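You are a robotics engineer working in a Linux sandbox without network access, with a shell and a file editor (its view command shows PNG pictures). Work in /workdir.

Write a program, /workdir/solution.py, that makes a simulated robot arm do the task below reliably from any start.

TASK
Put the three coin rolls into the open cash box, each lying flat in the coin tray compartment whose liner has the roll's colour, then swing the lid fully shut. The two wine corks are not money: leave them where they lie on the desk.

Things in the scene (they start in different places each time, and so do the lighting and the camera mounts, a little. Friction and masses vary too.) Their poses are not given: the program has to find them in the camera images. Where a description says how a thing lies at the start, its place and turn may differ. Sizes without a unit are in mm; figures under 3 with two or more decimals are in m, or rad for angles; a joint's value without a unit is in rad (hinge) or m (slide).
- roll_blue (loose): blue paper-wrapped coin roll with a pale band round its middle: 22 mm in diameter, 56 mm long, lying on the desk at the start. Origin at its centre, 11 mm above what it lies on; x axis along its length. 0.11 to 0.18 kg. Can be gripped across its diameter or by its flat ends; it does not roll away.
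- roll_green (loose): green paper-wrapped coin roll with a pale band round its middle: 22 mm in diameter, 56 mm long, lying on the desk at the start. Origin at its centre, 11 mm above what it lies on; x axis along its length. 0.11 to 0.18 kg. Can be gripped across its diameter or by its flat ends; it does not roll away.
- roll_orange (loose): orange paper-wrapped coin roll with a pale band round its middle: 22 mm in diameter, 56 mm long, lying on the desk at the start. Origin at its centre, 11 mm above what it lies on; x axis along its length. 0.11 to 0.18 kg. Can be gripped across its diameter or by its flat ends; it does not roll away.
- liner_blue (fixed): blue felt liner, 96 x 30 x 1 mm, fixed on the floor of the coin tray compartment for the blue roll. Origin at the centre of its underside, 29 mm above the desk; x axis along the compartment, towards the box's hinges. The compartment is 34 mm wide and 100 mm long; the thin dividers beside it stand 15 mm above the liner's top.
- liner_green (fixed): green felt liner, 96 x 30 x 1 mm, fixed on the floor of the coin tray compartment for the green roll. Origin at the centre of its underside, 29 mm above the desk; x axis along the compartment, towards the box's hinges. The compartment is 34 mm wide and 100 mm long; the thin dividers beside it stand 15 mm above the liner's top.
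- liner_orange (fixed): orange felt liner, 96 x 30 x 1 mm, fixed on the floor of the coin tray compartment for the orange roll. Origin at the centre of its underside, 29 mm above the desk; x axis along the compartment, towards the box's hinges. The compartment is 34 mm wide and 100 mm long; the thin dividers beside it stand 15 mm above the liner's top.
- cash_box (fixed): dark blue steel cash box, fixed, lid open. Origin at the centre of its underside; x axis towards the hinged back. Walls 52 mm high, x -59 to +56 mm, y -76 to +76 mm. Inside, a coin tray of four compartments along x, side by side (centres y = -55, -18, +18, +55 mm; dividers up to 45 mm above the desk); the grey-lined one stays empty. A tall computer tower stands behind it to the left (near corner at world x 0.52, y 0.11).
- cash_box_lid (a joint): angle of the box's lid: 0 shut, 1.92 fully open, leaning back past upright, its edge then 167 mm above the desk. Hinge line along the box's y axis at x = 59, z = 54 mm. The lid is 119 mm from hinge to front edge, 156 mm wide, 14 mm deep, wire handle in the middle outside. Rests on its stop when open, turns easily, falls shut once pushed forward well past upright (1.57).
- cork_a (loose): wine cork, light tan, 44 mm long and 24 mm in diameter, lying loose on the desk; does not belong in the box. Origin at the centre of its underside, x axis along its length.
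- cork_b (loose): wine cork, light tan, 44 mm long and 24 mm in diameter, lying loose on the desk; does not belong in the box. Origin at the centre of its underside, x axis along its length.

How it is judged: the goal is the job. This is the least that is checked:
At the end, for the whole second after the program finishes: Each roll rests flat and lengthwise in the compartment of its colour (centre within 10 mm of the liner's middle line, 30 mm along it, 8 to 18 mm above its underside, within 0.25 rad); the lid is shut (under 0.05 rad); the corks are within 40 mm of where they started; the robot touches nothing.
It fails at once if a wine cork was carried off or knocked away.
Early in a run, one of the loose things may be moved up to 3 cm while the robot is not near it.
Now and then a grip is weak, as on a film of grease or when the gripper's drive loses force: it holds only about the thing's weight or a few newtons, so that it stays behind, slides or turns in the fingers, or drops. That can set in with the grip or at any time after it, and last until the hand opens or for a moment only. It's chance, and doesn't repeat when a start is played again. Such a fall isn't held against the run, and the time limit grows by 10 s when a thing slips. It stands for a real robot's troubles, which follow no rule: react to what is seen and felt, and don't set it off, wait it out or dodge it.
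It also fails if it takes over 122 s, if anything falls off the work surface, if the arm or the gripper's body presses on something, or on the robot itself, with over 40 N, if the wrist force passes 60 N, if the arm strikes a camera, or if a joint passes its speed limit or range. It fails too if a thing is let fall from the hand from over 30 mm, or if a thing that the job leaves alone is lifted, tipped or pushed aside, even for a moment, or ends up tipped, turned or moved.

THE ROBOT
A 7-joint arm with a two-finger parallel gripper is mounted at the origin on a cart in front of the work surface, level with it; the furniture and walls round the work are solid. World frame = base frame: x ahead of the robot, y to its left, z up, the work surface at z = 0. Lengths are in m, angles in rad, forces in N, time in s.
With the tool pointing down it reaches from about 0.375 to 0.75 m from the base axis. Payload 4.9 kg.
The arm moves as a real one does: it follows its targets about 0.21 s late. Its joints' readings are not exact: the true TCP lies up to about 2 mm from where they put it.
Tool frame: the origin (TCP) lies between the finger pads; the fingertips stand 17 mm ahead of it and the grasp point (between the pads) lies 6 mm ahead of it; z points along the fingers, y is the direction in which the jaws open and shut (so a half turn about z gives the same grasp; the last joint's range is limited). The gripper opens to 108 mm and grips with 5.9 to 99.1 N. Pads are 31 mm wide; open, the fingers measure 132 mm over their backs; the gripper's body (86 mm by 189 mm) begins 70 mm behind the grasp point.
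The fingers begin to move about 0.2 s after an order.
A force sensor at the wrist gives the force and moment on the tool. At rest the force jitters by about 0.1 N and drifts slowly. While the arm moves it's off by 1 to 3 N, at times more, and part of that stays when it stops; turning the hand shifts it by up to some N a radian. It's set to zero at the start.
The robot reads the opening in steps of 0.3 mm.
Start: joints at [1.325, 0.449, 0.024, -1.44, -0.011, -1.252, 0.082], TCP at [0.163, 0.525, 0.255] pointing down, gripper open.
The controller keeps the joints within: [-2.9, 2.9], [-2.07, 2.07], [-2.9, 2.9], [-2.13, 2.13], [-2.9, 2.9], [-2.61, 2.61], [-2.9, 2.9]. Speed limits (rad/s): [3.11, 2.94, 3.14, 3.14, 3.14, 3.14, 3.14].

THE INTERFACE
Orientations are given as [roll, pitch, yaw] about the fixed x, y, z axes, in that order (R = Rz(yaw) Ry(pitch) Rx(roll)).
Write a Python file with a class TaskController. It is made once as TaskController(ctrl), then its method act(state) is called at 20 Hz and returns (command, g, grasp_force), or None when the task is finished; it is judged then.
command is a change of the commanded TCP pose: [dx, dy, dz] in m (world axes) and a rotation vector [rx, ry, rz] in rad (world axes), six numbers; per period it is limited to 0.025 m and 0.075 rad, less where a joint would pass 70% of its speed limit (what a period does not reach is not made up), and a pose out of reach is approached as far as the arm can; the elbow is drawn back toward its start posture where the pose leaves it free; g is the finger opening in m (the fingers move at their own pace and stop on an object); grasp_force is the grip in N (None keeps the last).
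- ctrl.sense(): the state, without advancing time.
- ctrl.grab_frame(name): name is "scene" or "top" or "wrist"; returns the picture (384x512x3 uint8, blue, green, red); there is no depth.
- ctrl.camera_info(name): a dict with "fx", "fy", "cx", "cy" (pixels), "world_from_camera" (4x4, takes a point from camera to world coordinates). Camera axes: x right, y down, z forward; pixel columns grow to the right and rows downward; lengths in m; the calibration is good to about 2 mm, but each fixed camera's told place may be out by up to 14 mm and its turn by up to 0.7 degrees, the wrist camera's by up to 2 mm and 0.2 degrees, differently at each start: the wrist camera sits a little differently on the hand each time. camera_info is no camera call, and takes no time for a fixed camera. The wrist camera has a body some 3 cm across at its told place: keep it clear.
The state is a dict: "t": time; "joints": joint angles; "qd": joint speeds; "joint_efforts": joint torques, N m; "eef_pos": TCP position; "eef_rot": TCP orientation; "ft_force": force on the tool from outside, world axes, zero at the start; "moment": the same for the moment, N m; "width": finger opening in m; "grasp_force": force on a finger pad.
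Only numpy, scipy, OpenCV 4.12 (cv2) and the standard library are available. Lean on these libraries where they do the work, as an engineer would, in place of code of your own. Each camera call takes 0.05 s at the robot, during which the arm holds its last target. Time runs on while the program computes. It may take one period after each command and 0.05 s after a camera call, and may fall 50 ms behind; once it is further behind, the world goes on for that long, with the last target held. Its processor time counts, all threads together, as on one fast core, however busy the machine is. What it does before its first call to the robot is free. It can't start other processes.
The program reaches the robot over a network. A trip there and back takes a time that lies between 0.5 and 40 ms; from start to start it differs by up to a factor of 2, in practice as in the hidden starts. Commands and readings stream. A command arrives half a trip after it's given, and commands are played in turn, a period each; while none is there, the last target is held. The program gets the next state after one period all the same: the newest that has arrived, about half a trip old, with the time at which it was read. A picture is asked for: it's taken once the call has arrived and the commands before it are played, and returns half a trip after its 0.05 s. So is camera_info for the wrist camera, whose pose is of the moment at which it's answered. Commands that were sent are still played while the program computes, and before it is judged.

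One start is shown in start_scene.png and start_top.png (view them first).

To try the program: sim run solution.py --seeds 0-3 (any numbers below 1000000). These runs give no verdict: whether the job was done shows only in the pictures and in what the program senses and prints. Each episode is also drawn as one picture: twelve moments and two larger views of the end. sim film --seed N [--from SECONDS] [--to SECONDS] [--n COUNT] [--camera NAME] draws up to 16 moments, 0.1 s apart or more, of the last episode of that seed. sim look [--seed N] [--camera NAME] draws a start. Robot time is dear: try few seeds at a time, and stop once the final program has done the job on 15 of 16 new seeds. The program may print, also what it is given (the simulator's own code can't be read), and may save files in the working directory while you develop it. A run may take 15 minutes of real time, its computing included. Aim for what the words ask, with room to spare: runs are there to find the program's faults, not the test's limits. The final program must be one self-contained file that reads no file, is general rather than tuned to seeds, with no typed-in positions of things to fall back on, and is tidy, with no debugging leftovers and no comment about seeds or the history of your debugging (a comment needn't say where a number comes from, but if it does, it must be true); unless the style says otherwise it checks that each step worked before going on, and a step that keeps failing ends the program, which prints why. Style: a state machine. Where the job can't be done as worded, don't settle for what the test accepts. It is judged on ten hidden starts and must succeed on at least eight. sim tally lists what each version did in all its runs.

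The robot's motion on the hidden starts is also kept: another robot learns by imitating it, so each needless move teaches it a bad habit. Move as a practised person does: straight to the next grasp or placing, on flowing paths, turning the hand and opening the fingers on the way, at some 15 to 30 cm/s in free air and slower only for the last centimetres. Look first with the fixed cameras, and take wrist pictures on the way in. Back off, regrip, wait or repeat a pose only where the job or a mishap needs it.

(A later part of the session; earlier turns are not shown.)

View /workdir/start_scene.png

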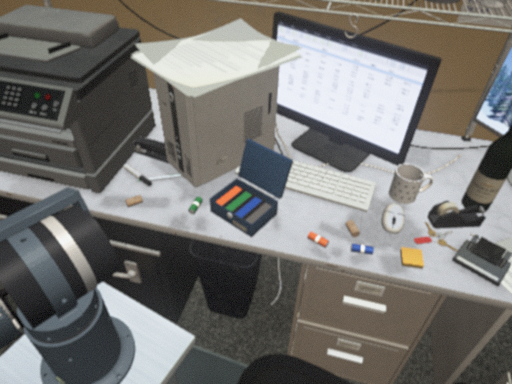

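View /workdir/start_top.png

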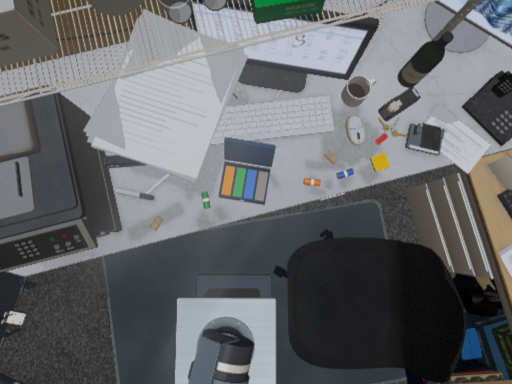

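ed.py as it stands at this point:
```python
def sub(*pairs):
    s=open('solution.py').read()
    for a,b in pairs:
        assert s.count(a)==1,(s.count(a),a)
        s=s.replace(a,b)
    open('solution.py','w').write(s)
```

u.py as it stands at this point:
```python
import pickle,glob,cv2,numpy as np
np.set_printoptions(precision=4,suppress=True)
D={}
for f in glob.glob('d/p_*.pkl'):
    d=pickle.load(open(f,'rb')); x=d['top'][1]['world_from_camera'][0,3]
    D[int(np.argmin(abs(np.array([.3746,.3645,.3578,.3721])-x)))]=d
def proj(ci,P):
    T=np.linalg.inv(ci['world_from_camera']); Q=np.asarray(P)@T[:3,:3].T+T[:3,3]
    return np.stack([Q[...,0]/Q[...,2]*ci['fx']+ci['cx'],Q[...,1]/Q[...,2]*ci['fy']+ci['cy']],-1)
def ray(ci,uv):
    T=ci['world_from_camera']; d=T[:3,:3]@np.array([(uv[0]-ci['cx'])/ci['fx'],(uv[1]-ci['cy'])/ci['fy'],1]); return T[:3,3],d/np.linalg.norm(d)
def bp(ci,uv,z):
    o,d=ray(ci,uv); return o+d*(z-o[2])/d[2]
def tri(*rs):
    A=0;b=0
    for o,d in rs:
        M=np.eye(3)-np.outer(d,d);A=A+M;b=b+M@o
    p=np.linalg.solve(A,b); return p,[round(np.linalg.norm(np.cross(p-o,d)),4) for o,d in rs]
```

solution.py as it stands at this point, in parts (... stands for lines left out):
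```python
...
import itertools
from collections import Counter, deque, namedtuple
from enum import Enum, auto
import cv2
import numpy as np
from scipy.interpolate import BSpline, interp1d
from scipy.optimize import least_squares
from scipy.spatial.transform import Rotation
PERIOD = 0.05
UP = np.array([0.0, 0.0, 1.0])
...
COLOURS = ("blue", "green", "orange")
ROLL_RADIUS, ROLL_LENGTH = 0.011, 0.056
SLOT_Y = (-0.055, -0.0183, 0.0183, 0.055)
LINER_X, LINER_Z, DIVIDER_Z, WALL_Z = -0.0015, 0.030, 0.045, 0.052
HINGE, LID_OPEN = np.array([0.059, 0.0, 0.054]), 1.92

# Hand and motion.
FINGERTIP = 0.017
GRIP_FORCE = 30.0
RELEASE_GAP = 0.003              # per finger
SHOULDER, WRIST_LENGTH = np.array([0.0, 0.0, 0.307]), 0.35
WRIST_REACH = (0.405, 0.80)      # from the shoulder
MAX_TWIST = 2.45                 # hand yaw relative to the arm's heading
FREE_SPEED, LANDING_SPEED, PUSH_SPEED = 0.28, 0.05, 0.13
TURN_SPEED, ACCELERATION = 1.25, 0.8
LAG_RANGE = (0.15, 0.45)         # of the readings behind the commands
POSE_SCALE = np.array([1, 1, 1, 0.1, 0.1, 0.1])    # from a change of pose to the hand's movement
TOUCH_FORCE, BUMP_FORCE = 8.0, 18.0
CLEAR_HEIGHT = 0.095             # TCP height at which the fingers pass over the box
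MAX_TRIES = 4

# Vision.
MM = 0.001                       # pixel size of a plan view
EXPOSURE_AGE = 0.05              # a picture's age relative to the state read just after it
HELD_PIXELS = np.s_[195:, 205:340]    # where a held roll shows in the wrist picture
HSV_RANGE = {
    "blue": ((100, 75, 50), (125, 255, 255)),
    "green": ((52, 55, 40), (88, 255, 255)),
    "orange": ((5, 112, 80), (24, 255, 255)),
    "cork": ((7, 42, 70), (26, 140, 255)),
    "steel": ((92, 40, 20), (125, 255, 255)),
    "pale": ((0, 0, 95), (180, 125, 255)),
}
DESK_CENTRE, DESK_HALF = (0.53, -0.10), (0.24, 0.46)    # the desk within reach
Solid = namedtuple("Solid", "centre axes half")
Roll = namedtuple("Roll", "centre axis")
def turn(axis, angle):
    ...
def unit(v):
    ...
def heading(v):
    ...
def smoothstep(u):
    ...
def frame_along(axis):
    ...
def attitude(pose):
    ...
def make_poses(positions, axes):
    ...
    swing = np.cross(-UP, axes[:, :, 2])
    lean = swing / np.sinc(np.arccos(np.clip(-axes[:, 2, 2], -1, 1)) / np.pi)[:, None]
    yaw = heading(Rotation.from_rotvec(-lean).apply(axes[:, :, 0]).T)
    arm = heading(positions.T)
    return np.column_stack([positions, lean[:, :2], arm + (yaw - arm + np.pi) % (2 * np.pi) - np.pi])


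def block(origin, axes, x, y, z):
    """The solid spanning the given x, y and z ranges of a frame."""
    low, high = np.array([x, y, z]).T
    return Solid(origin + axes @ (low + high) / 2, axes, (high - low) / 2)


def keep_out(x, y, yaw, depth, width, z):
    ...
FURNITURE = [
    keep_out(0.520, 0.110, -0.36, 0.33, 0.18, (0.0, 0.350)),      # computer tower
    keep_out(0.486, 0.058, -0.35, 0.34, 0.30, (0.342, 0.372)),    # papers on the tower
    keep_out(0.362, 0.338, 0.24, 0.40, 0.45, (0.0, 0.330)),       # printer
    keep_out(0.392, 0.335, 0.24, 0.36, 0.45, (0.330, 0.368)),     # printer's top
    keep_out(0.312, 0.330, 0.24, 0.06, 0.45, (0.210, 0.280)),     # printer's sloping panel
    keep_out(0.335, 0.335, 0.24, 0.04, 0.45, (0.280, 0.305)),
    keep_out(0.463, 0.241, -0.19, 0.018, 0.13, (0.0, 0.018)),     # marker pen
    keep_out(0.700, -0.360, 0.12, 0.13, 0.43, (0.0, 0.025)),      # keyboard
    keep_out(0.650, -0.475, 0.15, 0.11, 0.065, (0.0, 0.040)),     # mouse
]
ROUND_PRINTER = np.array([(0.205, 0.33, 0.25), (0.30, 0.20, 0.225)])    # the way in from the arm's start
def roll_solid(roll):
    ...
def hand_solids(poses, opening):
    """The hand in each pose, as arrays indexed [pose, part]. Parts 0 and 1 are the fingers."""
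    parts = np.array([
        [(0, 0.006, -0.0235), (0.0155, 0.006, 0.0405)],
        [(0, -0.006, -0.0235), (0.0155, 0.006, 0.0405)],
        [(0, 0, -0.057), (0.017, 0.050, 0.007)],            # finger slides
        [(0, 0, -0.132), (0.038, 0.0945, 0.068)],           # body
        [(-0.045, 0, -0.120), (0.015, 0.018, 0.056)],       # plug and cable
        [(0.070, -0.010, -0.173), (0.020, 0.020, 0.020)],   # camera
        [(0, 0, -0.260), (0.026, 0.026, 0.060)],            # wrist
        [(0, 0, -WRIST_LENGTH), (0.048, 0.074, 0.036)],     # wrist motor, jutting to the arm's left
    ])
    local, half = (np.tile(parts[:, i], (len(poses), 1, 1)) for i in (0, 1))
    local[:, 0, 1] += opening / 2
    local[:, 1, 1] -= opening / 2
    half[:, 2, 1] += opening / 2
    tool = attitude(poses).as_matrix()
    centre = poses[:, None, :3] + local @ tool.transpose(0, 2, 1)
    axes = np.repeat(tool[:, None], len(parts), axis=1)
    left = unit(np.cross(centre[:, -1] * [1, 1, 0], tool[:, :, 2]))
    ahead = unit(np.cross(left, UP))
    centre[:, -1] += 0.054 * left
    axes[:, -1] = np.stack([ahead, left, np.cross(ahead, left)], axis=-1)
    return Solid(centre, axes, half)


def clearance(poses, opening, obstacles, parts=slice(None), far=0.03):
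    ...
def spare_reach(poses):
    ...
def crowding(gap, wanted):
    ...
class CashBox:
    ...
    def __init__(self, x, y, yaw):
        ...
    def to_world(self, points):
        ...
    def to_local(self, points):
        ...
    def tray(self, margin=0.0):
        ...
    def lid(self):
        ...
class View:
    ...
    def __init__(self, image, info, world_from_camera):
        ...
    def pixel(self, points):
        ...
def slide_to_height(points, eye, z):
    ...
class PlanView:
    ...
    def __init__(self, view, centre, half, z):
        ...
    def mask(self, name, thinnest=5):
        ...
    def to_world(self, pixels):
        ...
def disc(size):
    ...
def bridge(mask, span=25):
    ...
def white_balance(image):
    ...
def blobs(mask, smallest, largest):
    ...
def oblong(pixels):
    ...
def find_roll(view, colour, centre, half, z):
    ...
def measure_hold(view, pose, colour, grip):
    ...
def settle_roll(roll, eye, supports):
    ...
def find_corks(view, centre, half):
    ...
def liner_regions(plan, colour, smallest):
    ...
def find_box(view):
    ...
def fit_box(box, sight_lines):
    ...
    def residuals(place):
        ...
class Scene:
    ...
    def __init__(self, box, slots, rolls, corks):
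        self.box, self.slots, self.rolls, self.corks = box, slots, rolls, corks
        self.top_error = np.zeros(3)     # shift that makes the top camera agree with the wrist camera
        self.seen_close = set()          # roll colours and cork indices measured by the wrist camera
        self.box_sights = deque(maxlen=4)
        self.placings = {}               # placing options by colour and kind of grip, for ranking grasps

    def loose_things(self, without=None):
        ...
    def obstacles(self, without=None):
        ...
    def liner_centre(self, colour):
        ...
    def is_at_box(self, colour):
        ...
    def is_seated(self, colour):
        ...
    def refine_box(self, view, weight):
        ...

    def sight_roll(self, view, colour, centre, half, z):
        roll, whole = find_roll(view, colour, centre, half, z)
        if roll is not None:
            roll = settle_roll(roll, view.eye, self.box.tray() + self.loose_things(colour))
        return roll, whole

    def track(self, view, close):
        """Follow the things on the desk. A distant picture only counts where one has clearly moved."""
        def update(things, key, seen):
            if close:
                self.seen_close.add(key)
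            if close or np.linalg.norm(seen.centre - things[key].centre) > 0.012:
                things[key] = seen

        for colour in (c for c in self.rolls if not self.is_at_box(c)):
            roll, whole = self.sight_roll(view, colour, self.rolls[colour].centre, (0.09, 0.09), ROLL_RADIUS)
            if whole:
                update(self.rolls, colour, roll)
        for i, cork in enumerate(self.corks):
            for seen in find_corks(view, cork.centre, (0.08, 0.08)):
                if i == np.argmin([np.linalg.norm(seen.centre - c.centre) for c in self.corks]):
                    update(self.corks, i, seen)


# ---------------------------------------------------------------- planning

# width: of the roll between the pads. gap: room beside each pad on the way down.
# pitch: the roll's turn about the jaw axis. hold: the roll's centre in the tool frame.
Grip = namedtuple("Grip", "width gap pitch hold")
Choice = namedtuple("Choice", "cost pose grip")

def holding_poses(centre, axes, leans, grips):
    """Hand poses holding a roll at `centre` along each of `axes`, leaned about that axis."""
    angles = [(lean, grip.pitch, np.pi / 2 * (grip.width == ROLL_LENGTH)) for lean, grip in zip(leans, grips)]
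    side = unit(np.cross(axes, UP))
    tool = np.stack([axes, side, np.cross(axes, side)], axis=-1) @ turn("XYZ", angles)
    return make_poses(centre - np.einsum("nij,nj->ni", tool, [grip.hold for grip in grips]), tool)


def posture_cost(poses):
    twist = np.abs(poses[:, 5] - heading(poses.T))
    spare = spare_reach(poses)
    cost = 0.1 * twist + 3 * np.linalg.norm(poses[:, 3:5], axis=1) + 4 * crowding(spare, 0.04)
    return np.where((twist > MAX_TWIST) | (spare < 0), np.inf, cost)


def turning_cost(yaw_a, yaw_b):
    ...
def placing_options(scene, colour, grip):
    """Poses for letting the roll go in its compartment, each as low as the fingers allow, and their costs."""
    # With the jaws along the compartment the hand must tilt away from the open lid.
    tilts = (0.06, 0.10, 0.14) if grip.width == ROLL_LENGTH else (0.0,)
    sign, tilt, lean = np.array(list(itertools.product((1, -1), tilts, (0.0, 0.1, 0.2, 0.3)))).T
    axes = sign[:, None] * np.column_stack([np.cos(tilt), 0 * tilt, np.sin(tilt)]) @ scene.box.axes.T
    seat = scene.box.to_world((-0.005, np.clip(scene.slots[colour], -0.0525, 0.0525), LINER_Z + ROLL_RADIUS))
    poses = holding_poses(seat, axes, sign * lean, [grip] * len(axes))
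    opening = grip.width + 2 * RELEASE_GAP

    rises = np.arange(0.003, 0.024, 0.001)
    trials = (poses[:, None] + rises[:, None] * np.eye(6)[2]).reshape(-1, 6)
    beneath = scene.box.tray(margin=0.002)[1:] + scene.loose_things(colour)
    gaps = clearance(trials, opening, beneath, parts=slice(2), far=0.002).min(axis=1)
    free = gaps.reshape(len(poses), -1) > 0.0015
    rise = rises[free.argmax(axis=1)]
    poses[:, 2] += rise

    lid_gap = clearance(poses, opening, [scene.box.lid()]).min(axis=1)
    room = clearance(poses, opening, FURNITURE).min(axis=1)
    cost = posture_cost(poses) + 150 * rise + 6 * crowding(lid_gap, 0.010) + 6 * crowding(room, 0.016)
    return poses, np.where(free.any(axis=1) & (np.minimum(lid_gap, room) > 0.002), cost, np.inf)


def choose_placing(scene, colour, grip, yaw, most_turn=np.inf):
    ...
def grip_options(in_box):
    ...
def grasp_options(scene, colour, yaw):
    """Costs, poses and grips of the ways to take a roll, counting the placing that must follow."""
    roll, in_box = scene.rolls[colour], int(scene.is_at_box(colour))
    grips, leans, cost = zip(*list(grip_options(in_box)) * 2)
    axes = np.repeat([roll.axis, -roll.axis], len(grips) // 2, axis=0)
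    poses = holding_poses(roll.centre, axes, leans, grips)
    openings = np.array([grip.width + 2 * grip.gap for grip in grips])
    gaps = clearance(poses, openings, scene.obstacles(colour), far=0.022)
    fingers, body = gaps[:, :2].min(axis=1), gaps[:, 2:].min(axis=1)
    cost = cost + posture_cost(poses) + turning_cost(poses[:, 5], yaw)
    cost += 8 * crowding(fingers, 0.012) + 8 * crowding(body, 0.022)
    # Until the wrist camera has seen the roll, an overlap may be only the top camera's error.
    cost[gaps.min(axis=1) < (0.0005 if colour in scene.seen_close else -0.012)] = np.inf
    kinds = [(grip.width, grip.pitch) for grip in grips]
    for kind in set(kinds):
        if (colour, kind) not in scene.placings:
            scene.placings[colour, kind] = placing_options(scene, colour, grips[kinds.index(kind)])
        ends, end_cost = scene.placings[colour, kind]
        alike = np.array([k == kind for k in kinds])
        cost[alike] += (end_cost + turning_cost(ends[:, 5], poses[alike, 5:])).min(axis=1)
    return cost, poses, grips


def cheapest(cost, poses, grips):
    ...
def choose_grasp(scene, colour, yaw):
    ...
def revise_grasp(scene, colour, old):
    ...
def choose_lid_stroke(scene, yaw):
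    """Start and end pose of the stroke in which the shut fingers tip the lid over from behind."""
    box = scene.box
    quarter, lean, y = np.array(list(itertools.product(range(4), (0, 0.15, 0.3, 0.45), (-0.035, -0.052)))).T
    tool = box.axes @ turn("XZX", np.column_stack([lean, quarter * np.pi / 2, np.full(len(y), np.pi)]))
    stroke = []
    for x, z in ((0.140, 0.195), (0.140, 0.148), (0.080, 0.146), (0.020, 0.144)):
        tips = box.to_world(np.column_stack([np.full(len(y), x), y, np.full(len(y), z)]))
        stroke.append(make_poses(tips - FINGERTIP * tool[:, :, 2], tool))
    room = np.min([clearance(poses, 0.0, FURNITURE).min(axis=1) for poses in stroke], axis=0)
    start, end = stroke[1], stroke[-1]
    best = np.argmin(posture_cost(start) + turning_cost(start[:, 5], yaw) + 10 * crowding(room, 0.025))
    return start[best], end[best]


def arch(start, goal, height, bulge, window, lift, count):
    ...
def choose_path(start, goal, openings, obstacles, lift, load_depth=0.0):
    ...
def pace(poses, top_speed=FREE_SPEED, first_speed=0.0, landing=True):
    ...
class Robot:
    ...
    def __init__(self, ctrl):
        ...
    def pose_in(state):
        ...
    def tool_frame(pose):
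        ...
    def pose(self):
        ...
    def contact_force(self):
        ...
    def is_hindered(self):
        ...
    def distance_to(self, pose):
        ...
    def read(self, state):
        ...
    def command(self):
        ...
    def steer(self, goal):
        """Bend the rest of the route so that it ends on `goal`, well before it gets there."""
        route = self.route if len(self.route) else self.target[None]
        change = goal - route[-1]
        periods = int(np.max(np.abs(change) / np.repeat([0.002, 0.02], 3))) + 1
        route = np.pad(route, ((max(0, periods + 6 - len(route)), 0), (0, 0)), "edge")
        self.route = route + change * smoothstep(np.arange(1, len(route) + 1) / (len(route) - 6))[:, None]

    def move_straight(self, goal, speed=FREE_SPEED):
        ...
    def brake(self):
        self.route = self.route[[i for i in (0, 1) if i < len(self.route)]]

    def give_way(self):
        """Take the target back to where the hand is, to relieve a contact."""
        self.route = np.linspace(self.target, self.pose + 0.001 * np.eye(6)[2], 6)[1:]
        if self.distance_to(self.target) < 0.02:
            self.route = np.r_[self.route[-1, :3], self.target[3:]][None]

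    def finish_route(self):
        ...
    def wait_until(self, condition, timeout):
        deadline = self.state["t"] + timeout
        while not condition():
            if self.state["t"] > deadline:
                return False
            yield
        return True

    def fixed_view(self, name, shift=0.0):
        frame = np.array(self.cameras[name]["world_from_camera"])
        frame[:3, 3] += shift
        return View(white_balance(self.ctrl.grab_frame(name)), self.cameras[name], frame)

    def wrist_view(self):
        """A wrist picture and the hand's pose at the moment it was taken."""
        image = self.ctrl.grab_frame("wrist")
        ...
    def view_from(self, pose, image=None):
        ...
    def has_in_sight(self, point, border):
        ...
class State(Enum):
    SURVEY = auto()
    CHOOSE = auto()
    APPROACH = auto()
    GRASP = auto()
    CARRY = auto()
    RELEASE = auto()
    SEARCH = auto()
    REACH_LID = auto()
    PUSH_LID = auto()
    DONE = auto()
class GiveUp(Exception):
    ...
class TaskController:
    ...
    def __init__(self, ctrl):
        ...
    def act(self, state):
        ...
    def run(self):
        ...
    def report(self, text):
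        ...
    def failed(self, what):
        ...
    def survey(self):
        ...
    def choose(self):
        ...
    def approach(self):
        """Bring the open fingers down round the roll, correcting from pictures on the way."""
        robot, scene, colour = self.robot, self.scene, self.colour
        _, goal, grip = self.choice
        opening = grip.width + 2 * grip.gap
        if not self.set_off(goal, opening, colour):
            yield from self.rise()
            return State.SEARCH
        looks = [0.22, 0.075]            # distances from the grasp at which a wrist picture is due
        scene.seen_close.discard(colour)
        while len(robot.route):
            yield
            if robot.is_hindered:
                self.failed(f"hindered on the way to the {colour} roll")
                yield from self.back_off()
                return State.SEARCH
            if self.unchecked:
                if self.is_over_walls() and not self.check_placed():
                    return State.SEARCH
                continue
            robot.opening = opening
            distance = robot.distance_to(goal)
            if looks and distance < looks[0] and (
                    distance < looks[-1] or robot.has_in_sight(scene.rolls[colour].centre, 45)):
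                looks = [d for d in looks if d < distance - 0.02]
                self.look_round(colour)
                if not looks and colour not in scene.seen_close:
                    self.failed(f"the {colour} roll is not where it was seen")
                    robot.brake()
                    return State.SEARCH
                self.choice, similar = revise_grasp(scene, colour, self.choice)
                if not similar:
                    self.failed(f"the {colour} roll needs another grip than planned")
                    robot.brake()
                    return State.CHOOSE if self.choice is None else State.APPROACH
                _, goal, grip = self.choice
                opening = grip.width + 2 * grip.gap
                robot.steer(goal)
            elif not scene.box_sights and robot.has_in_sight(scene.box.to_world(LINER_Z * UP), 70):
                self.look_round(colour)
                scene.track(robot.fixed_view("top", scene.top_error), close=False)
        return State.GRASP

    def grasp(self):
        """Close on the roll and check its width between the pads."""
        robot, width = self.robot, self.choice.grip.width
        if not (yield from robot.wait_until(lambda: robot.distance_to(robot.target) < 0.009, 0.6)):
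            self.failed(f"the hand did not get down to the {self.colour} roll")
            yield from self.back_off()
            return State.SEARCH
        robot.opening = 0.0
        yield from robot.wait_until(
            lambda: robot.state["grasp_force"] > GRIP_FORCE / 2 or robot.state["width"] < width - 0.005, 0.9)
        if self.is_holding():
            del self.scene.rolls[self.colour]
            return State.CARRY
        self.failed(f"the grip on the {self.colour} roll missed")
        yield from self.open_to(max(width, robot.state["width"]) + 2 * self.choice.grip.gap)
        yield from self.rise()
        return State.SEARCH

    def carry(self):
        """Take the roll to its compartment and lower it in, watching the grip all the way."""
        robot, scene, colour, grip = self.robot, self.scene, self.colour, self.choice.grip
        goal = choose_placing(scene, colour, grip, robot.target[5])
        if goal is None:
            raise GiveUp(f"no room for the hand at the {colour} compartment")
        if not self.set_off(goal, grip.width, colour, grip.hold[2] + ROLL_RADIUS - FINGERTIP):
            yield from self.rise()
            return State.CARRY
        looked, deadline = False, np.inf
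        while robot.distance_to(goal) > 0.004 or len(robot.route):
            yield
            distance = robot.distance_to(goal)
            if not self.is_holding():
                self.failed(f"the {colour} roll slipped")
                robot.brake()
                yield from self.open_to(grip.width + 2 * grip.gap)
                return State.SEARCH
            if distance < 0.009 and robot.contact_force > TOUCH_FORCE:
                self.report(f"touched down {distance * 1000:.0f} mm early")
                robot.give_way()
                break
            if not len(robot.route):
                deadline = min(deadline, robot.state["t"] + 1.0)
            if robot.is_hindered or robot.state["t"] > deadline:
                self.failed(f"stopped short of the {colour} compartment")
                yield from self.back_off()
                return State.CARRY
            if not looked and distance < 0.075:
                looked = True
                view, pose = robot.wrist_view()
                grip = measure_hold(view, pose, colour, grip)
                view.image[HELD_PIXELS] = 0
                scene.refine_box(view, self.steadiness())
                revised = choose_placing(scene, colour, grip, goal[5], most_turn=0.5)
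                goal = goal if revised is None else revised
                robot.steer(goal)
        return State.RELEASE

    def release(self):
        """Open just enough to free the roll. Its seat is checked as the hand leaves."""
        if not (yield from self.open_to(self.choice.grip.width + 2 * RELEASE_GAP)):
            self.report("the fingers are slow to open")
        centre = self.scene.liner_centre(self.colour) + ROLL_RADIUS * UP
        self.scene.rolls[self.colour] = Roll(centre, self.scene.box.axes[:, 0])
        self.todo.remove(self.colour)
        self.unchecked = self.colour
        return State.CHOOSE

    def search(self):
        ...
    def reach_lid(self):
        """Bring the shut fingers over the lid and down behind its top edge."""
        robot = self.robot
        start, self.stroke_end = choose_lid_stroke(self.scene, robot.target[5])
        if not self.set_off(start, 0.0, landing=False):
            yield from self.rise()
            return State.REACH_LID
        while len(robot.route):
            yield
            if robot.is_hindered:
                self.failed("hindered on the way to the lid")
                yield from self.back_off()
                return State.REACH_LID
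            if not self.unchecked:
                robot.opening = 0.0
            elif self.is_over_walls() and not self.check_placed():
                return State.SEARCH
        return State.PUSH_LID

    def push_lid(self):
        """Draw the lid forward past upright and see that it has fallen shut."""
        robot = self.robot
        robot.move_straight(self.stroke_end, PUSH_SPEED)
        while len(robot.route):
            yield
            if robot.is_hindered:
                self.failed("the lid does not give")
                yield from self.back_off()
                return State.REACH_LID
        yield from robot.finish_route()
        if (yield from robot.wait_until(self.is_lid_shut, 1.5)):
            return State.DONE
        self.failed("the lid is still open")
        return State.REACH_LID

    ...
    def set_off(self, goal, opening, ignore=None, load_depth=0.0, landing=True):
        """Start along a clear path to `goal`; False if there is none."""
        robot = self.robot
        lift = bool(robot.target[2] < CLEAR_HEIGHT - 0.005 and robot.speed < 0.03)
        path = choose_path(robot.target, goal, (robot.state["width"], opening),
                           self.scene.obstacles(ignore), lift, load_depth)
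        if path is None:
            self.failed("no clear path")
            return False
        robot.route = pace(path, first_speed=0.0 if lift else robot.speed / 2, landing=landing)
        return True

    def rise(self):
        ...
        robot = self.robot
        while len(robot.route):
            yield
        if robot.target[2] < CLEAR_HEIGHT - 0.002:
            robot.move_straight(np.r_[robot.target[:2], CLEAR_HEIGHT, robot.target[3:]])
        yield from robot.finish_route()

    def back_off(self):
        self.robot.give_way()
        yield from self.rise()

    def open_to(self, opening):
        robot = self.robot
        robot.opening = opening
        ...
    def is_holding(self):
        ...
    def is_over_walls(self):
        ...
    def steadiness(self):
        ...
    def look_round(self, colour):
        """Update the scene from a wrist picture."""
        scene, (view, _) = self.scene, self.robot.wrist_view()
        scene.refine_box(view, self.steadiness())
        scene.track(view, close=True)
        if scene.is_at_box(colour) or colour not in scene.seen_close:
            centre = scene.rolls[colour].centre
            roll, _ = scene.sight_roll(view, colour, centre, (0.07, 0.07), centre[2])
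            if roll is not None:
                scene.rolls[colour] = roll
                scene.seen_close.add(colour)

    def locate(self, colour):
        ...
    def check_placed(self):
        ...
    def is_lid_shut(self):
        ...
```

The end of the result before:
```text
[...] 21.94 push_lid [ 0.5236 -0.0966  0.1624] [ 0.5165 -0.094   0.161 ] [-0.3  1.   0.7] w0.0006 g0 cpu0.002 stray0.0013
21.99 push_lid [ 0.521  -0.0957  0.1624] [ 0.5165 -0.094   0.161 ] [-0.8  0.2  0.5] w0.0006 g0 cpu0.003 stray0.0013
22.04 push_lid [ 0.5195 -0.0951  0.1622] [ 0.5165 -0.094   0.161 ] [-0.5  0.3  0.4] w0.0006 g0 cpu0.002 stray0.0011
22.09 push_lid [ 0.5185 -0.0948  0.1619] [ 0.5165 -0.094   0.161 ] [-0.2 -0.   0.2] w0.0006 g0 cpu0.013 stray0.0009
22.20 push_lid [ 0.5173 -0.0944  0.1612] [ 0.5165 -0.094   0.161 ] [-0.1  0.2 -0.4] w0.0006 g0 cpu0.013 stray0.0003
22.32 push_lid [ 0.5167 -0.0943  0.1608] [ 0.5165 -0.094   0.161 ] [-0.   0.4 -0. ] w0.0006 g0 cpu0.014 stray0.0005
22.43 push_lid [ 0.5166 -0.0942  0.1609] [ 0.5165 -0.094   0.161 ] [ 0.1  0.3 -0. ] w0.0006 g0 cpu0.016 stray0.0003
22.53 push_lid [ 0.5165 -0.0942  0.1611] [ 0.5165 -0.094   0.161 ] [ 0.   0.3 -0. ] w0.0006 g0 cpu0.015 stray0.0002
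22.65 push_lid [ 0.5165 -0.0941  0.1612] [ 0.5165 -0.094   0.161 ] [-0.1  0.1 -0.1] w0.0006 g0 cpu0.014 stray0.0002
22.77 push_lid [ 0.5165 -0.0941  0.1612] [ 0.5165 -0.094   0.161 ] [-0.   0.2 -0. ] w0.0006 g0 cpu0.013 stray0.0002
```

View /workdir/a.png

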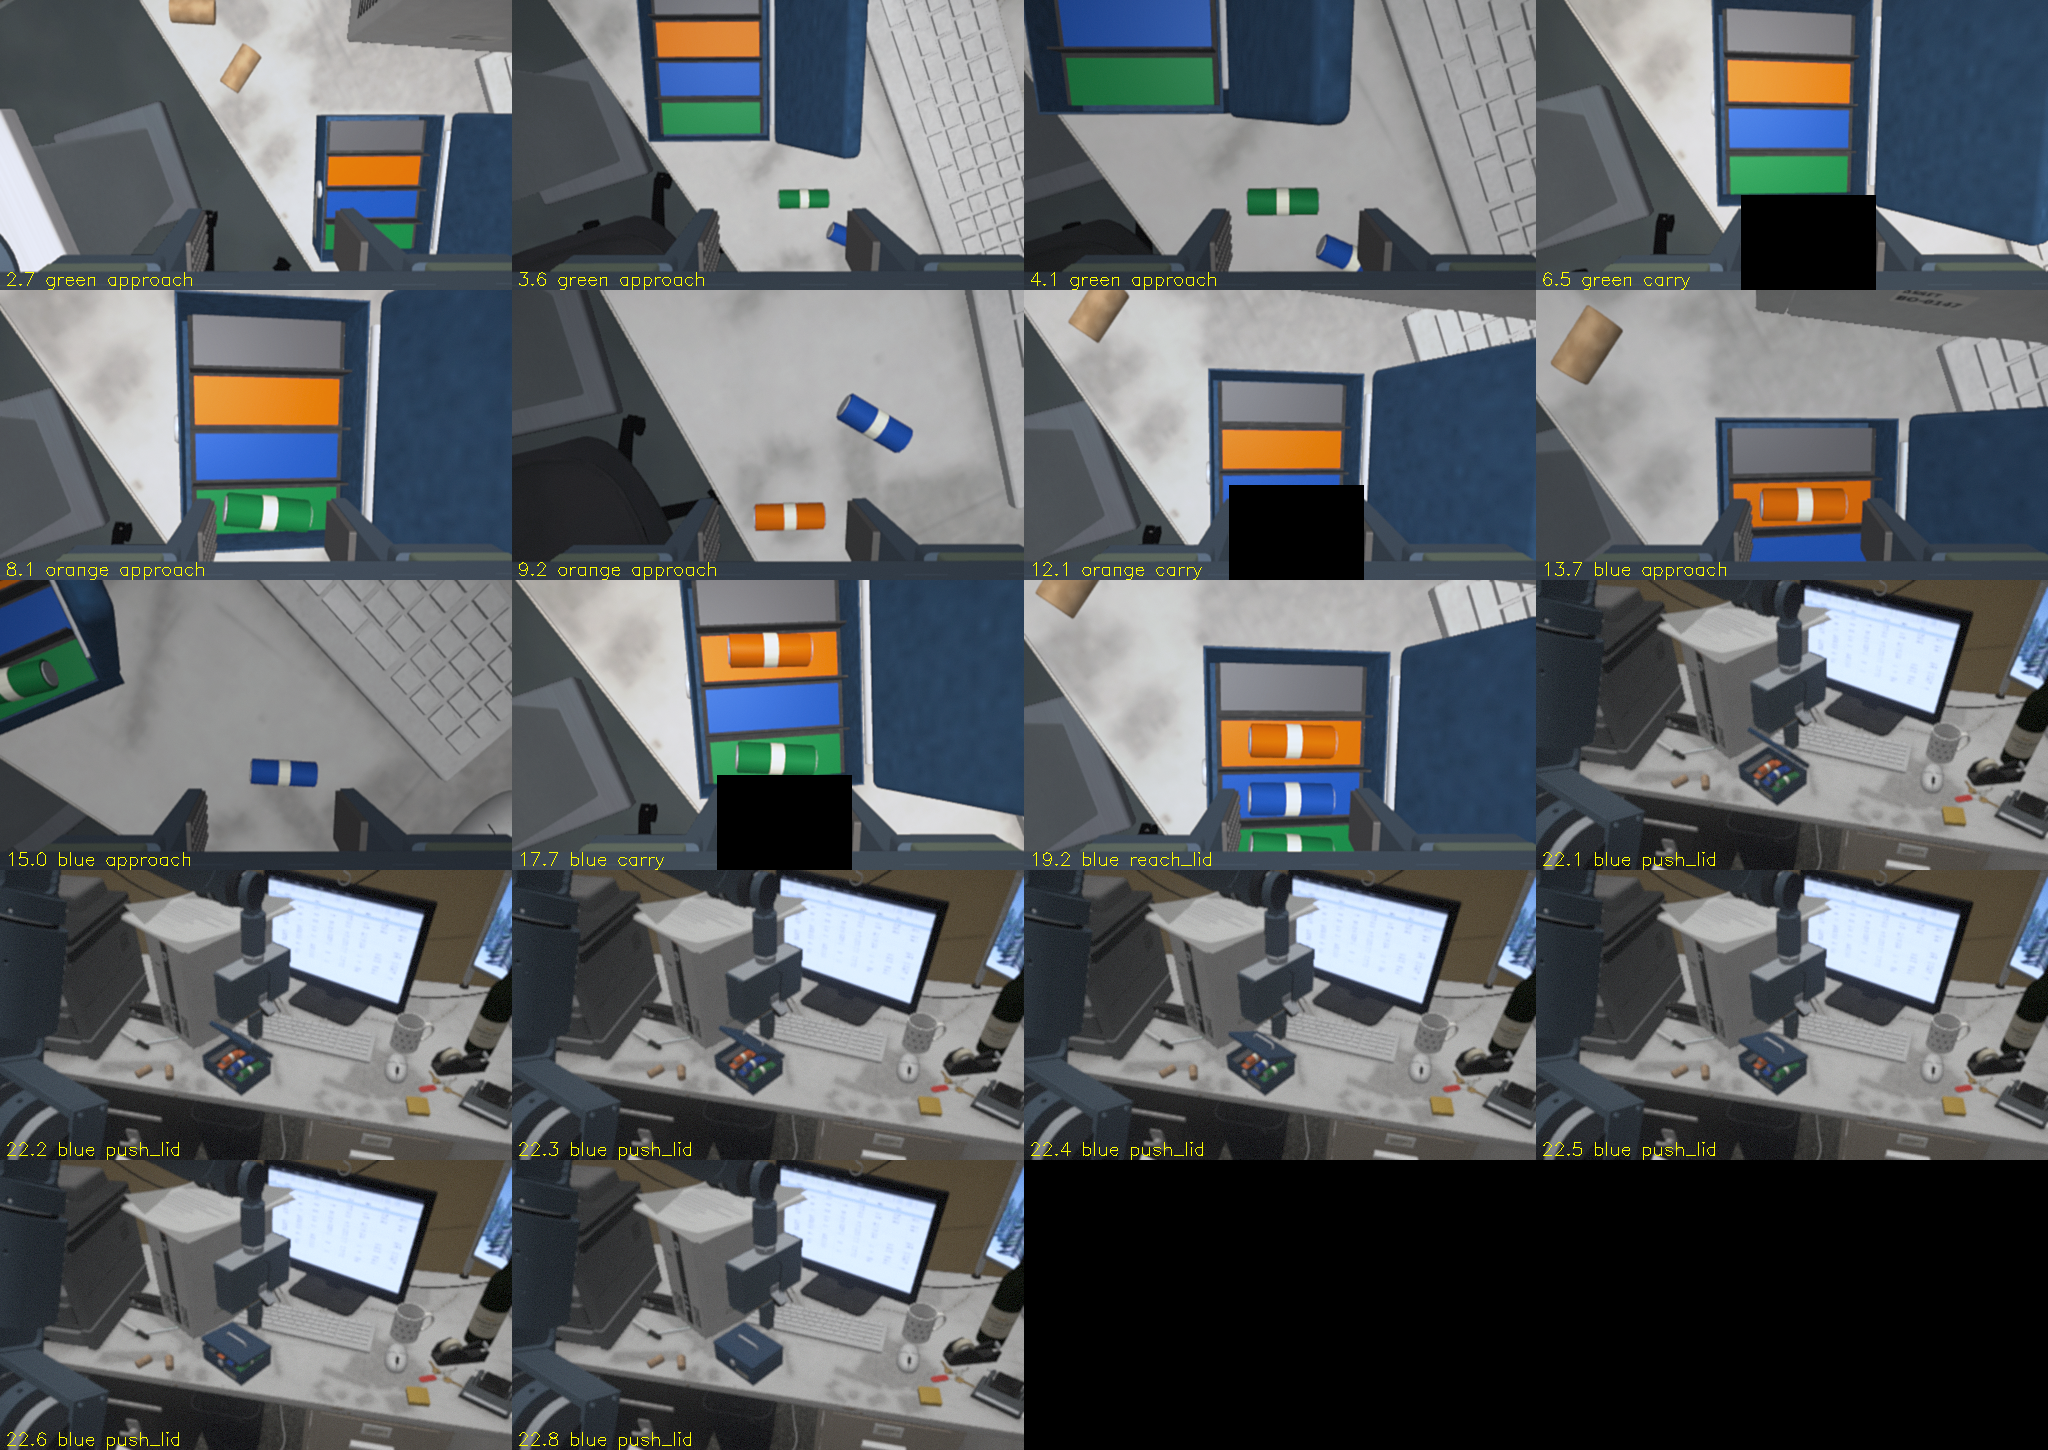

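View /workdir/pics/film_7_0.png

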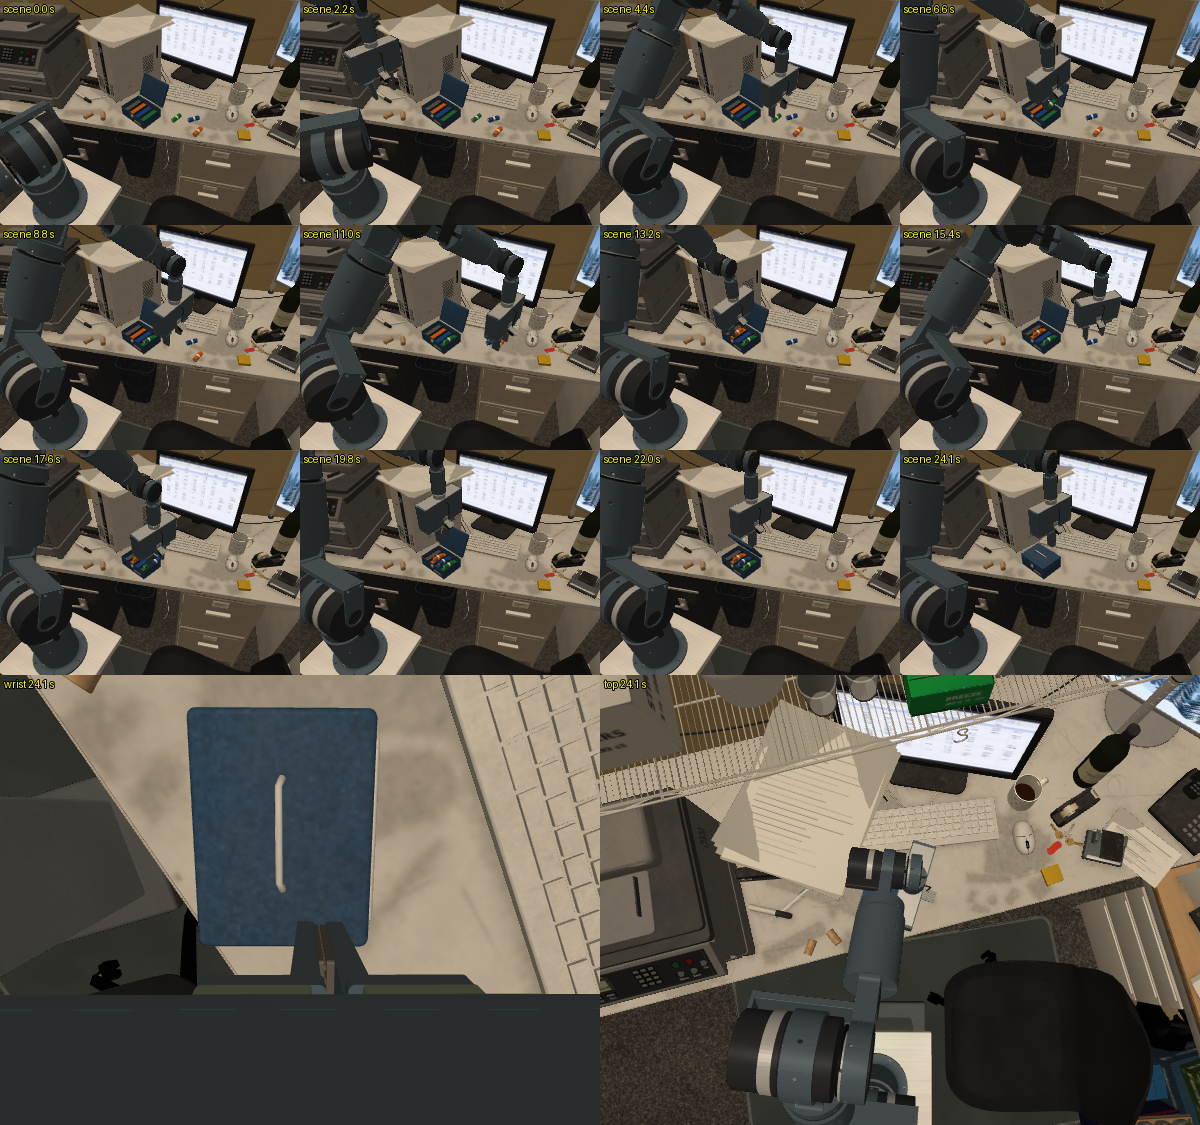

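```bash
cd /workdir; python3 - <<'E'
from ed import sub
s=open('solution.py').read()
a=s.index('def arch(');b=s.index('def pace(')
s=s[:a]+'''def way_out(pose, opening, obstacles):
    """The steepest roomy direction between a tight pose and free air, per unit of height."""
    slants = np.array([(0, 0, 1)] + [(s * np.cos(a), s * np.sin(a), 1)
                                     for s in (0.3, 0.7) for a in np.arange(8) * np.pi / 4])
    poses = np.tile(pose, (len(slants), 4, 1))
    poses[..., :3] += PLUMB * UP + slants[:, None] * np.linspace(0.025, 0.10, 4)[:, None]
    poses = poses.reshape(-1, 6)
    gap = np.minimum(clearance(poses, opening, obstacles).min(axis=1), spare_reach(poses))
    cost = crowding(gap, 0.025).reshape(len(slants), -1).sum(axis=1) + 0.3 * np.hypot(*slants.T[:2])
    return slants[cost.argmin()]


def arch(start, goal, slants, height, bulge, window, count):
    """Poses on a curve that rises, crosses at `height` and comes down on `goal`.

    `slants` are the ways out of its two ends, None for a start in free air. The curve
    bows sideways by `bulge`, and the hand turns during the `window` share of the way.
    """
    def stem(pose, slant):
        foot = pose[:3] + PLUMB * UP
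        return [pose[:3], foot, foot + slant * max(height - foot[2], 0.015)]

    lead = [start[:3]] if slants[0] is None else stem(start, slants[0])
    if heading(start) > heading(ROUND_PRINTER[0]):
        lead += list(ROUND_PRINTER)
    tail = stem(goal, slants[1])[::-1]
    across = np.linspace(lead[-1], tail[0], 5)[1:-1]
    across[:, :2] += np.outer((0.8, 1, 0.8), bulge)
    points = [*lead, *across, *tail]
    knots = np.r_[0, 0, np.linspace(0, 1, len(points) - 1), 1, 1]
    curve = BSpline(knots, points, 2)(np.linspace(0, 1, 6 * count))
    travelled = np.r_[0, np.cumsum(np.linalg.norm(np.diff(curve, axis=0), axis=1))]
    s = np.linspace(0, travelled[-1], count)
    first = 0.0 if slants[0] is None else 0.025
    share = (s - first) / max(travelled[-1] - 0.035 - first, 0.01)
    share = np.clip((share - window[0]) / (window[1] - window[0]), 0, 1)
    turned = (share + smoothstep(share))[:, None] / 2
    return np.hstack([interp1d(travelled, curve, axis=0)(s), start[3:] + turned * (goal - start)[3:]])


def choose_path(start, goal, openings, obstacles, lift, load_depth=0.0):
    """The most direct arch with room round the hand and its load, or None if all of them collide."""
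    slants = way_out(start, openings[0], obstacles) if lift else None, way_out(goal, openings[1], obstacles)
    heights = (0.11, 0.14, 0.18, 0.215, 0.24)
    if not lift and np.linalg.norm((goal - start)[:2]) < 0.06:
        heights = (min(start[2] - 0.005, heights[0]),) + heights
    bulges = ((0, 0), (0.03, 0), (-0.03, 0), (-0.07, 0), (0, -0.05), (-0.05, -0.09))
    windows = ((0, 1), (0, 0.6), (0.4, 1), (0.25, 0.75))
    shapes = sorted((8 * height + 8 * np.hypot(*bulge) - np.ptp(window), height, bulge, window)
                    for height, bulge, window in itertools.product(heights, bulges, windows) if height > goal[2])
    opening = np.interp(np.arange(36), (6, 18), openings)
    best_cost, best = np.inf, None
    for cost, *shape in shapes:
        if cost >= best_cost:
            break
        poses = arch(start, goal, slants, *shape, len(opening))
        from_start, from_goal = (np.linalg.norm((poses - end)[:, :2], axis=1) for end in (start, goal))
        gap = clearance(poses, opening, obstacles, far=0.02).min(axis=1)
        if load_depth:
            load_gap = clearance(raised(poses, -load_depth), opening / 2, obstacles, FINGERS, far=0.02)
            gap = np.where(np.minimum(from_start, from_goal) > 0.004, np.minimum(gap, load_gap.min(axis=1)), gap)
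        # The two ends are as tight as the job makes them; more room is wanted further from them.
        passable = True
        for room in (gap, spare_reach(poses)):
            wanted = np.minimum(0.02, np.minimum(room[0] + 0.2 * from_start, room[-1] + 0.2 * from_goal))
            cost += 150 * max(0.0, np.max(wanted - room) - 0.003)
            passable &= (room > np.minimum(0.004, wanted - 0.002)).all()
        if passable and cost < best_cost:
            best_cost, best = cost, shape
    return None if best is None else arch(start, goal, slants, *best, 200)


'''+s[b:]
a=s.index('    def track(');b=s.index('# ---------------------------------------------------------------- planning')
s=s[:a]+'''    def sightings(self, view):
        """The things on the desk that a picture shows whole: (their collection, key, what is seen)."""
        for colour in (c for c in self.rolls if not self.is_at_box(c)):
            roll, whole = self.sight_roll(view, colour, self.rolls[colour].centre, (0.09, 0.09), ROLL_RADIUS)
            if whole:
                yield self.rolls, colour, roll
        for i, cork in enumerate(self.corks):
            for seen in find_corks(view, cork.centre, (0.08, 0.08)):
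                if i == np.argmin([np.linalg.norm(seen.centre - c.centre) for c in self.corks]):
                    yield self.corks, i, seen

    def update_from_wrist(self, view):
        for things, key, seen in self.sightings(view):
            things[key] = seen
            self.seen_close.add(key)

    def update_from_top(self, view):
        """Notice things that have moved since the top camera last saw them."""
        for things, key, seen in self.sightings(view):
            if np.linalg.norm(seen.centre - self.seen_from_top.setdefault(key, seen.centre)) > 0.005:
                self.seen_from_top[key] = seen.centre
                things[key] = seen._replace(centre=seen.centre + self.top_error)
                self.seen_close.discard(key)


'''+s[b:]
open('solution.py','w').write(s)
sub(("FINGERTIP = 0.017\n","FINGERTIP = 0.017\nFINGERS = slice(2)               # among the hand's parts\n"),
("MAX_TRIES = 4","PLUMB = 0.02                     # vertical stretch of path above a grasp or a placing\nMAX_TRIES = 4"),
("indexed [pose, part]. Parts 0 and 1 are the fingers.","indexed [pose, part]."),
("        [(0, 0.006, -0.0235), (0.0155, 0.006, 0.0405)],\n","        [(0, 0.006, -0.0235), (0.0155, 0.006, 0.0405)],     # fingers\n"),
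("def block(","def raised(pose, height):\n    return pose + height * np.eye(6)[2]\n\n\ndef block("),
("(poses[:, None] + rises[:, None] * np.eye(6)[2])","raised(poses[:, None], rises[:, None])"),
("parts=slice(2), far=0.002","FINGERS, far=0.002"),
("GRIP_FORCE = 30.0","GRIP_FORCE = 22.0"),("crowding(lid_gap, 0.010)","crowding(lid_gap, 0.008)"),
("        self.box_sights = deque","        self.seen_from_top = {key: thing.centre for key, thing in [*rolls.items(), *enumerate(corks)]}\n        self.dead_ends = []              # goal poses that the hand could not get to\n        self.box_sights = deque"),
("def posture_cost(poses):\n","def posture_cost(scene, poses):\n    \"\"\"Cost of leaning, twisting and stretching the arm, and of going where it has failed to get before.\"\"\"\n"),
("    return np.where((twist >","    for dead_end in scene.dead_ends:\n        cost += 10 * (np.linalg.norm((poses - dead_end) * POSE_SCALE, axis=1) < 0.018)\n    return np.where((twist >"),
("cost = posture_cost(poses) + 150 * rise + 6","cost = posture_cost(scene, poses) + 150 * rise + 6"),("cost + posture_cost(poses)","cost + posture_cost(scene, poses)"),("posture_cost(start)","posture_cost(scene, start)"),
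('''        periods = int(np.max(np.abs(change) / np.repeat([0.002, 0.02], 3))) + 1
        route = np.pad(route, ((max(0, periods + 6 - len(route)), 0), (0, 0)), "edge")
        self.route = route + change * smoothstep(np.arange(1, len(route) + 1) / (len(route) - 6))[:, None]
''','''        needed = int(np.max(np.abs(change) / np.repeat([0.003, 0.03], 3))) + 1
        spare = np.count_nonzero(np.linalg.norm((route - route[-1])[:, :3], axis=1) > 0.015)
        route = np.pad(route, ((max(0, needed - spare), 0), (0, 0)), "edge")
        periods = np.clip(spare, needed, 2 * needed + 4)
        self.route = route + change * smoothstep(np.arange(1, len(route) + 1) / periods)[:, None]
'''),
('''        self.route = self.route[[i for i in (0, 1) if i < len(self.route)]]
''','''        """Slow to a stop within the route's next two steps."""
        if len(self.route) > 2:
            self.route = self.target + np.outer((0.4, 0.7, 0.9, 1.0), self.route[1] - self.target)
'''),
('''        self.route = np.linspace(self.target, self.pose + 0.001 * np.eye(6)[2], 6)[1:]
        if self.distance_to(self.target) < 0.02:
            self.route = np.r_[self.route[-1, :3], self.target[3:]][None]
''','''        periods = int(np.max(np.abs(self.pose - self.target) / np.repeat([0.015, 0.05], 3))) + 1
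        self.route = np.linspace(self.target, raised(self.pose, 0.001), periods + 1)[1:]
'''),
('''    def fixed_view(self, name, shift=0.0):
        frame''','''    def fixed_view(self, name, shift=0.0):
        """A picture from a fixed camera, its told place corrected by `shift`."""
        frame'''),
('''                looks = [d for d in looks if d < distance - 0.02]
''','''                if len(looks) > 1 and len(self.todo) == len(COLOURS):
                    scene.update_from_top(robot.fixed_view("top"))
                    yield
                looks = [d for d in looks if d < distance - 0.015]
'''),
('''                scene.track(robot.fixed_view("top", scene.top_error), close=False)
''',''),
("scene.track(view, close=True)","scene.update_from_wrist(view)"),
('''        if not (yield from self.open_to(self.choice.grip.width + 2 * RELEASE_GAP)):
            self.report("the fingers are slow to open")
''','''        self.robot.opening = self.choice.grip.width + 2 * RELEASE_GAP
        yield
        self.scene.update_from_top(self.robot.fixed_view("top"))
        if not (yield from self.open_to(self.robot.opening)):
            self.failed("the fingers have no room to open")
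            self.robot.move_straight(raised(self.robot.target, 0.004))
            return State.RELEASE
'''),
('''            self.failed("no clear path")
''','''            self.scene.dead_ends.append(goal)
            self.failed(f"no clear path with {len(self.todo)} rolls to go")
'''),
('''                self.failed(f"hindered on the way to the {colour} roll")
                yield from self.back_off()''','''                self.failed(f"hindered on the way to the {colour} roll")
                yield from self.back_off(goal)'''),
('''roll")
            yield from self.back_off()''','''roll")
            yield from self.back_off(robot.target)'''),
('''compartment")
                yield from self.back_off()''','''compartment")
                yield from self.back_off(goal)'''),
('''to the lid")
                yield from self.back_off()''','''to the lid")
                yield from self.back_off(start)'''),
('''give")
                yield from self.back_off()''','''give")
                yield from self.back_off(start)'''),
('''        robot = self.robot
        robot.move_straight(self.stroke_end''','''        robot, start = self.robot, self.robot.target
        robot.move_straight(self.stroke_end'''),
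('''    def back_off(self):
''','''    def back_off(self, goal):
        self.scene.dead_ends.append(goal)
'''),
)
E
cat > st.py <<'E'
from u import *
from solution import *
import time,sys
def layout(rng):
    yaw=rng.uniform(-.32,.3);box=CashBox(rng.uniform(.5,.54),rng.uniform(-.05,-.01)-.1*(yaw+.3),yaw);P=[]
    while len(P)<5:
        p=np.array([rng.uniform(.385,.455),rng.uniform(.04,.28),.011] if len(P)<2 else [rng.uniform(.52,.64),rng.uniform(-.39,-.16),.011])
        l=box.to_local(p)
        if np.hypot(*p[:2])>.415 and abs(l[1])>.135 and np.hypot(p[0]-.472,min(0,p[1]-.245))>.04 and all(np.linalg.norm(p-q)>.06 for q in P):P.append(p)
    P=[P[i] for i in rng.permutation(5)];A=rng.uniform(0,np.pi,5)
    return Scene(box,dict(zip(COLOURS,rng.permutation(SLOT_Y))),{c:Roll(p,turn('z',a)[:,0]) for c,p,a in zip(COLOURS,P,A)},[Solid(p,turn('z',a),np.array([.024,.014,.013])) for p,a in zip(P[3:],A[3:])])
T=[];K=[];G=[]
def path(tag,*a):
    t=time.process_time();p=choose_path(*a);T.append(time.process_time()-t)
    if p is None: print(n,'NOPATH',tag,a[0],a[1]);sc.dead_ends.append(a[1])
    else:
        g=clearance(p,np.interp(np.arange(200),(33,100),a[2]),a[3])[:,2:].min();G.append(g)
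        if g<.004:print(n,'tight',tag,round(g,4),a[1])
    return p
for n in range(int(sys.argv[1]),int(sys.argv[2])):
    sc=layout(np.random.default_rng(n));sc.seen_close=set(COLOURS);pose=np.array([.163,.525,.255,0,0,1.27]);todo=list(COLOURS);bad=0
    while todo and bad<4:
        o=[(ch.cost+12*np.linalg.norm((ch.pose-pose)[:3]),c,ch) for c in todo for ch in [choose_grasp(sc,c,pose[5])] if ch]
        if not o: print(n,'NOGRIP',[(sc.rolls[c].centre,sc.box.to_local(sc.rolls[c].centre),heading(sc.rolls[c].axis)) for c in todo]);break
        _,c,ch=min(o);g=ch.grip
        if path('app',pose,ch.pose,[.062 if len(todo)<3 else .108,g.width+2*g.gap] if len(todo)==3 else [w,g.width+2*g.gap],sc.obstacles(c),len(todo)<3) is None: bad+=1;continue
        del sc.rolls[c]
        while bad<4:
            pl=choose_placing(sc,c,g,ch.pose[5])
            if path('carry',ch.pose,pl,[g.width]*2,sc.obstacles(c),True,g.hold[2]-.006) is not None:break
            bad+=1
        K.append((g.width,(pl[:3]+attitude(pl).apply(g.hold))[2]-.041))
        pose=pl;w=g.width+.006;todo.remove(c);sc.rolls[c]=Roll(sc.liner_centre(c)+.011*UP,sc.box.axes[:,0])
    if bad>=4:print(n,'GAVEUP')
    if not todo: path('lid',pose,choose_lid_stroke(sc,pose[5])[0],[w,0],sc.obstacles(),True)
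K=np.array(K);print('cpu',np.percentile(T,[50,90,99]),'ends',(K[:,0]>.03).mean(),'drop',[np.percentile(K[K[:,0]==w,1],[0,50,100]) for w in (.056,.022)],'gap',np.percentile(G,[1,10,50]))
E
export OMP_NUM_THREADS=1; for i in 0 1 2 3; do python3 st.py $((i*40)) $((i*40+40)) > d/st$i.txt 2>&1 & done; wait; cat d/st?.txt
```

```text
9 NOPATH app [ 0.5086 -0.0972  0.0679  0.0218 -0.0976 -1.3512] [ 0.4404  0.2122  0.0319  0.0784 -0.2268  0.3328]
12 tight carry 0.0032 [ 0.5411 -0.0059  0.0757  0.1973 -0.0327 -0.1645]
12 tight lid 0.0028 [ 0.667  -0.1327  0.1648  0.148  -0.0246 -0.1645]
16 tight app 0.0022 [ 0.3852  0.2497  0.0239  0.0191 -0.0982 -1.3789]
Traceback (most recent call last):
  File "/workdir/st.py", line 30, in <module>
    if path('carry',ch.pose,pl,[g.width]*2,sc.obstacles(c),True,g.hold[2]-.006) is not None:break
       ~~~~^^^^^^^^^^^^^^^^^^^^^^^^^^^^^^^^^^^^^^^^^^^^^^^^^^^^^^^^^^^^^^^^^^^^
  File "/workdir/st.py", line 14, in path
    t=time.process_time();p=choose_path(*a);T.append(time.process_time()-t)
                            ~~~~~~~~~~~^^^^
  File "/workdir/solution.py", line 688, in choose_path
    slants = way_out(start, openings[0], obstacles) if lift else None, way_out(goal, openings[1], obstacles)
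                                                                       ~~~~~~~^^^^^^^^^^^^^^^^^^^^^^^^^^^^^^
  File "/workdir/solution.py", line 651, in way_out
    poses[..., :3] += PLUMB * UP + slants[:, None] * np.linspace(0.025, 0.10, 4)[:, None]
ValueError: non-broadcastable output operand with shape (17,4,1) doesn't match the broadcast shape (17,4,3)
44 tight app 0.0023 [ 0.4194  0.2554  0.0209  0.2202 -0.037   0.9365]
49 NOPATH lid [ 0.5097 -0.002   0.0739  0.0995 -0.0095 -0.095 ] [ 0.6579 -0.1224  0.1648  0.1493 -0.0142 -0.095 ]
60 NOGRIP [(array([0.4235, 0.2724, 0.011 ]), array([-0.1171,  0.3267,  0.011 ]), np.float64(3.0889443558048284))]
71 tight lid 0.0022 [ 0.6504 -0.1098  0.1648  0.148  -0.0243  1.4079]
cpu [0.0164 0.1086 0.3129] ends 0.680672268907563 drop [array([0.006, 0.009, 0.012]), array([0.01 , 0.017, 0.023])] gap [0.0044 0.0063 0.0074]
91 NOPATH app [ 0.5262 -0.0479  0.0676  0.1787 -0.1656 -1.7012] [ 0.6272 -0.1882  0.0297  0.0902  0.3485 -0.2531]
Traceback (most recent call last):
  File "/workdir/st.py", line 30, in <module>
    if path('carry',ch.pose,pl,[g.width]*2,sc.obstacles(c),True,g.hold[2]-.006) is not None:break
       ~~~~^^^^^^^^^^^^^^^^^^^^^^^^^^^^^^^^^^^^^^^^^^^^^^^^^^^^^^^^^^^^^^^^^^^^
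  File "/workdir/st.py", line 14, in path
    t=time.process_time();p=choose_path(*a);T.append(time.process_time()-t)
                            ~~~~~~~~~~~^^^^
  File "/workdir/solution.py", line 688, in choose_path
    slants = way_out(start, openings[0], obstacles) if lift else None, way_out(goal, openings[1], obstacles)
                                                                       ~~~~~~~^^^^^^^^^^^^^^^^^^^^^^^^^^^^^^
  File "/workdir/solution.py", line 651, in way_out
    poses[..., :3] += PLUMB * UP + slants[:, None] * np.linspace(0.025, 0.10, 4)[:, None]
ValueError: non-broadcastable output operand with shape (17,4,1) doesn't match the broadcast shape (17,4,3)
126 tight carry 0.0036 [ 0.5467  0.0044  0.0698  0.0642 -0.1259  1.2596]
127 tight carry 0.0026 [ 0.5174  0.0094  0.0677  0.1921 -0.0555 -0.2813]
131 NOPATH carry [ 0.3883  0.2612  0.0304  0.2247 -0.0843  1.2118] [ 0.5185 -0.0856  0.0679  0.0081 -0.0997  1.6516]
131 tight carry 0.0011 [ 0.5181 -0.0896  0.0724  0.2111 -0.1215  1.6657]
132 tight carry 0.0028 [ 0.5312 -0.0093  0.0659  0.0973 -0.023  -0.2316]
Traceback (most recent call last):
  File "/workdir/st.py", line 30, in <module>
    if path('carry',ch.pose,pl,[g.width]*2,sc.obstacles(c),True,g.hold[2]-.006) is not None:break
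       ~~~~^^^^^^^^^^^^^^^^^^^^^^^^^^^^^^^^^^^^^^^^^^^^^^^^^^^^^^^^^^^^^^^^^^^^
  File "/workdir/st.py", line 14, in path
    t=time.process_time();p=choose_path(*a);T.append(time.process_time()-t)
                            ~~~~~~~~~~~^^^^
  File "/workdir/solution.py", line 688, in choose_path
    slants = way_out(start, openings[0], obstacles) if lift else None, way_out(goal, openings[1], obstacles)
                                                                       ~~~~~~~^^^^^^^^^^^^^^^^^^^^^^^^^^^^^^
  File "/workdir/solution.py", line 651, in way_out
    poses[..., :3] += PLUMB * UP + slants[:, None] * np.linspace(0.025, 0.10, 4)[:, None]
ValueError: non-broadcastable output operand with shape (17,4,1) doesn't match the broadcast shape (17,4,3)
```

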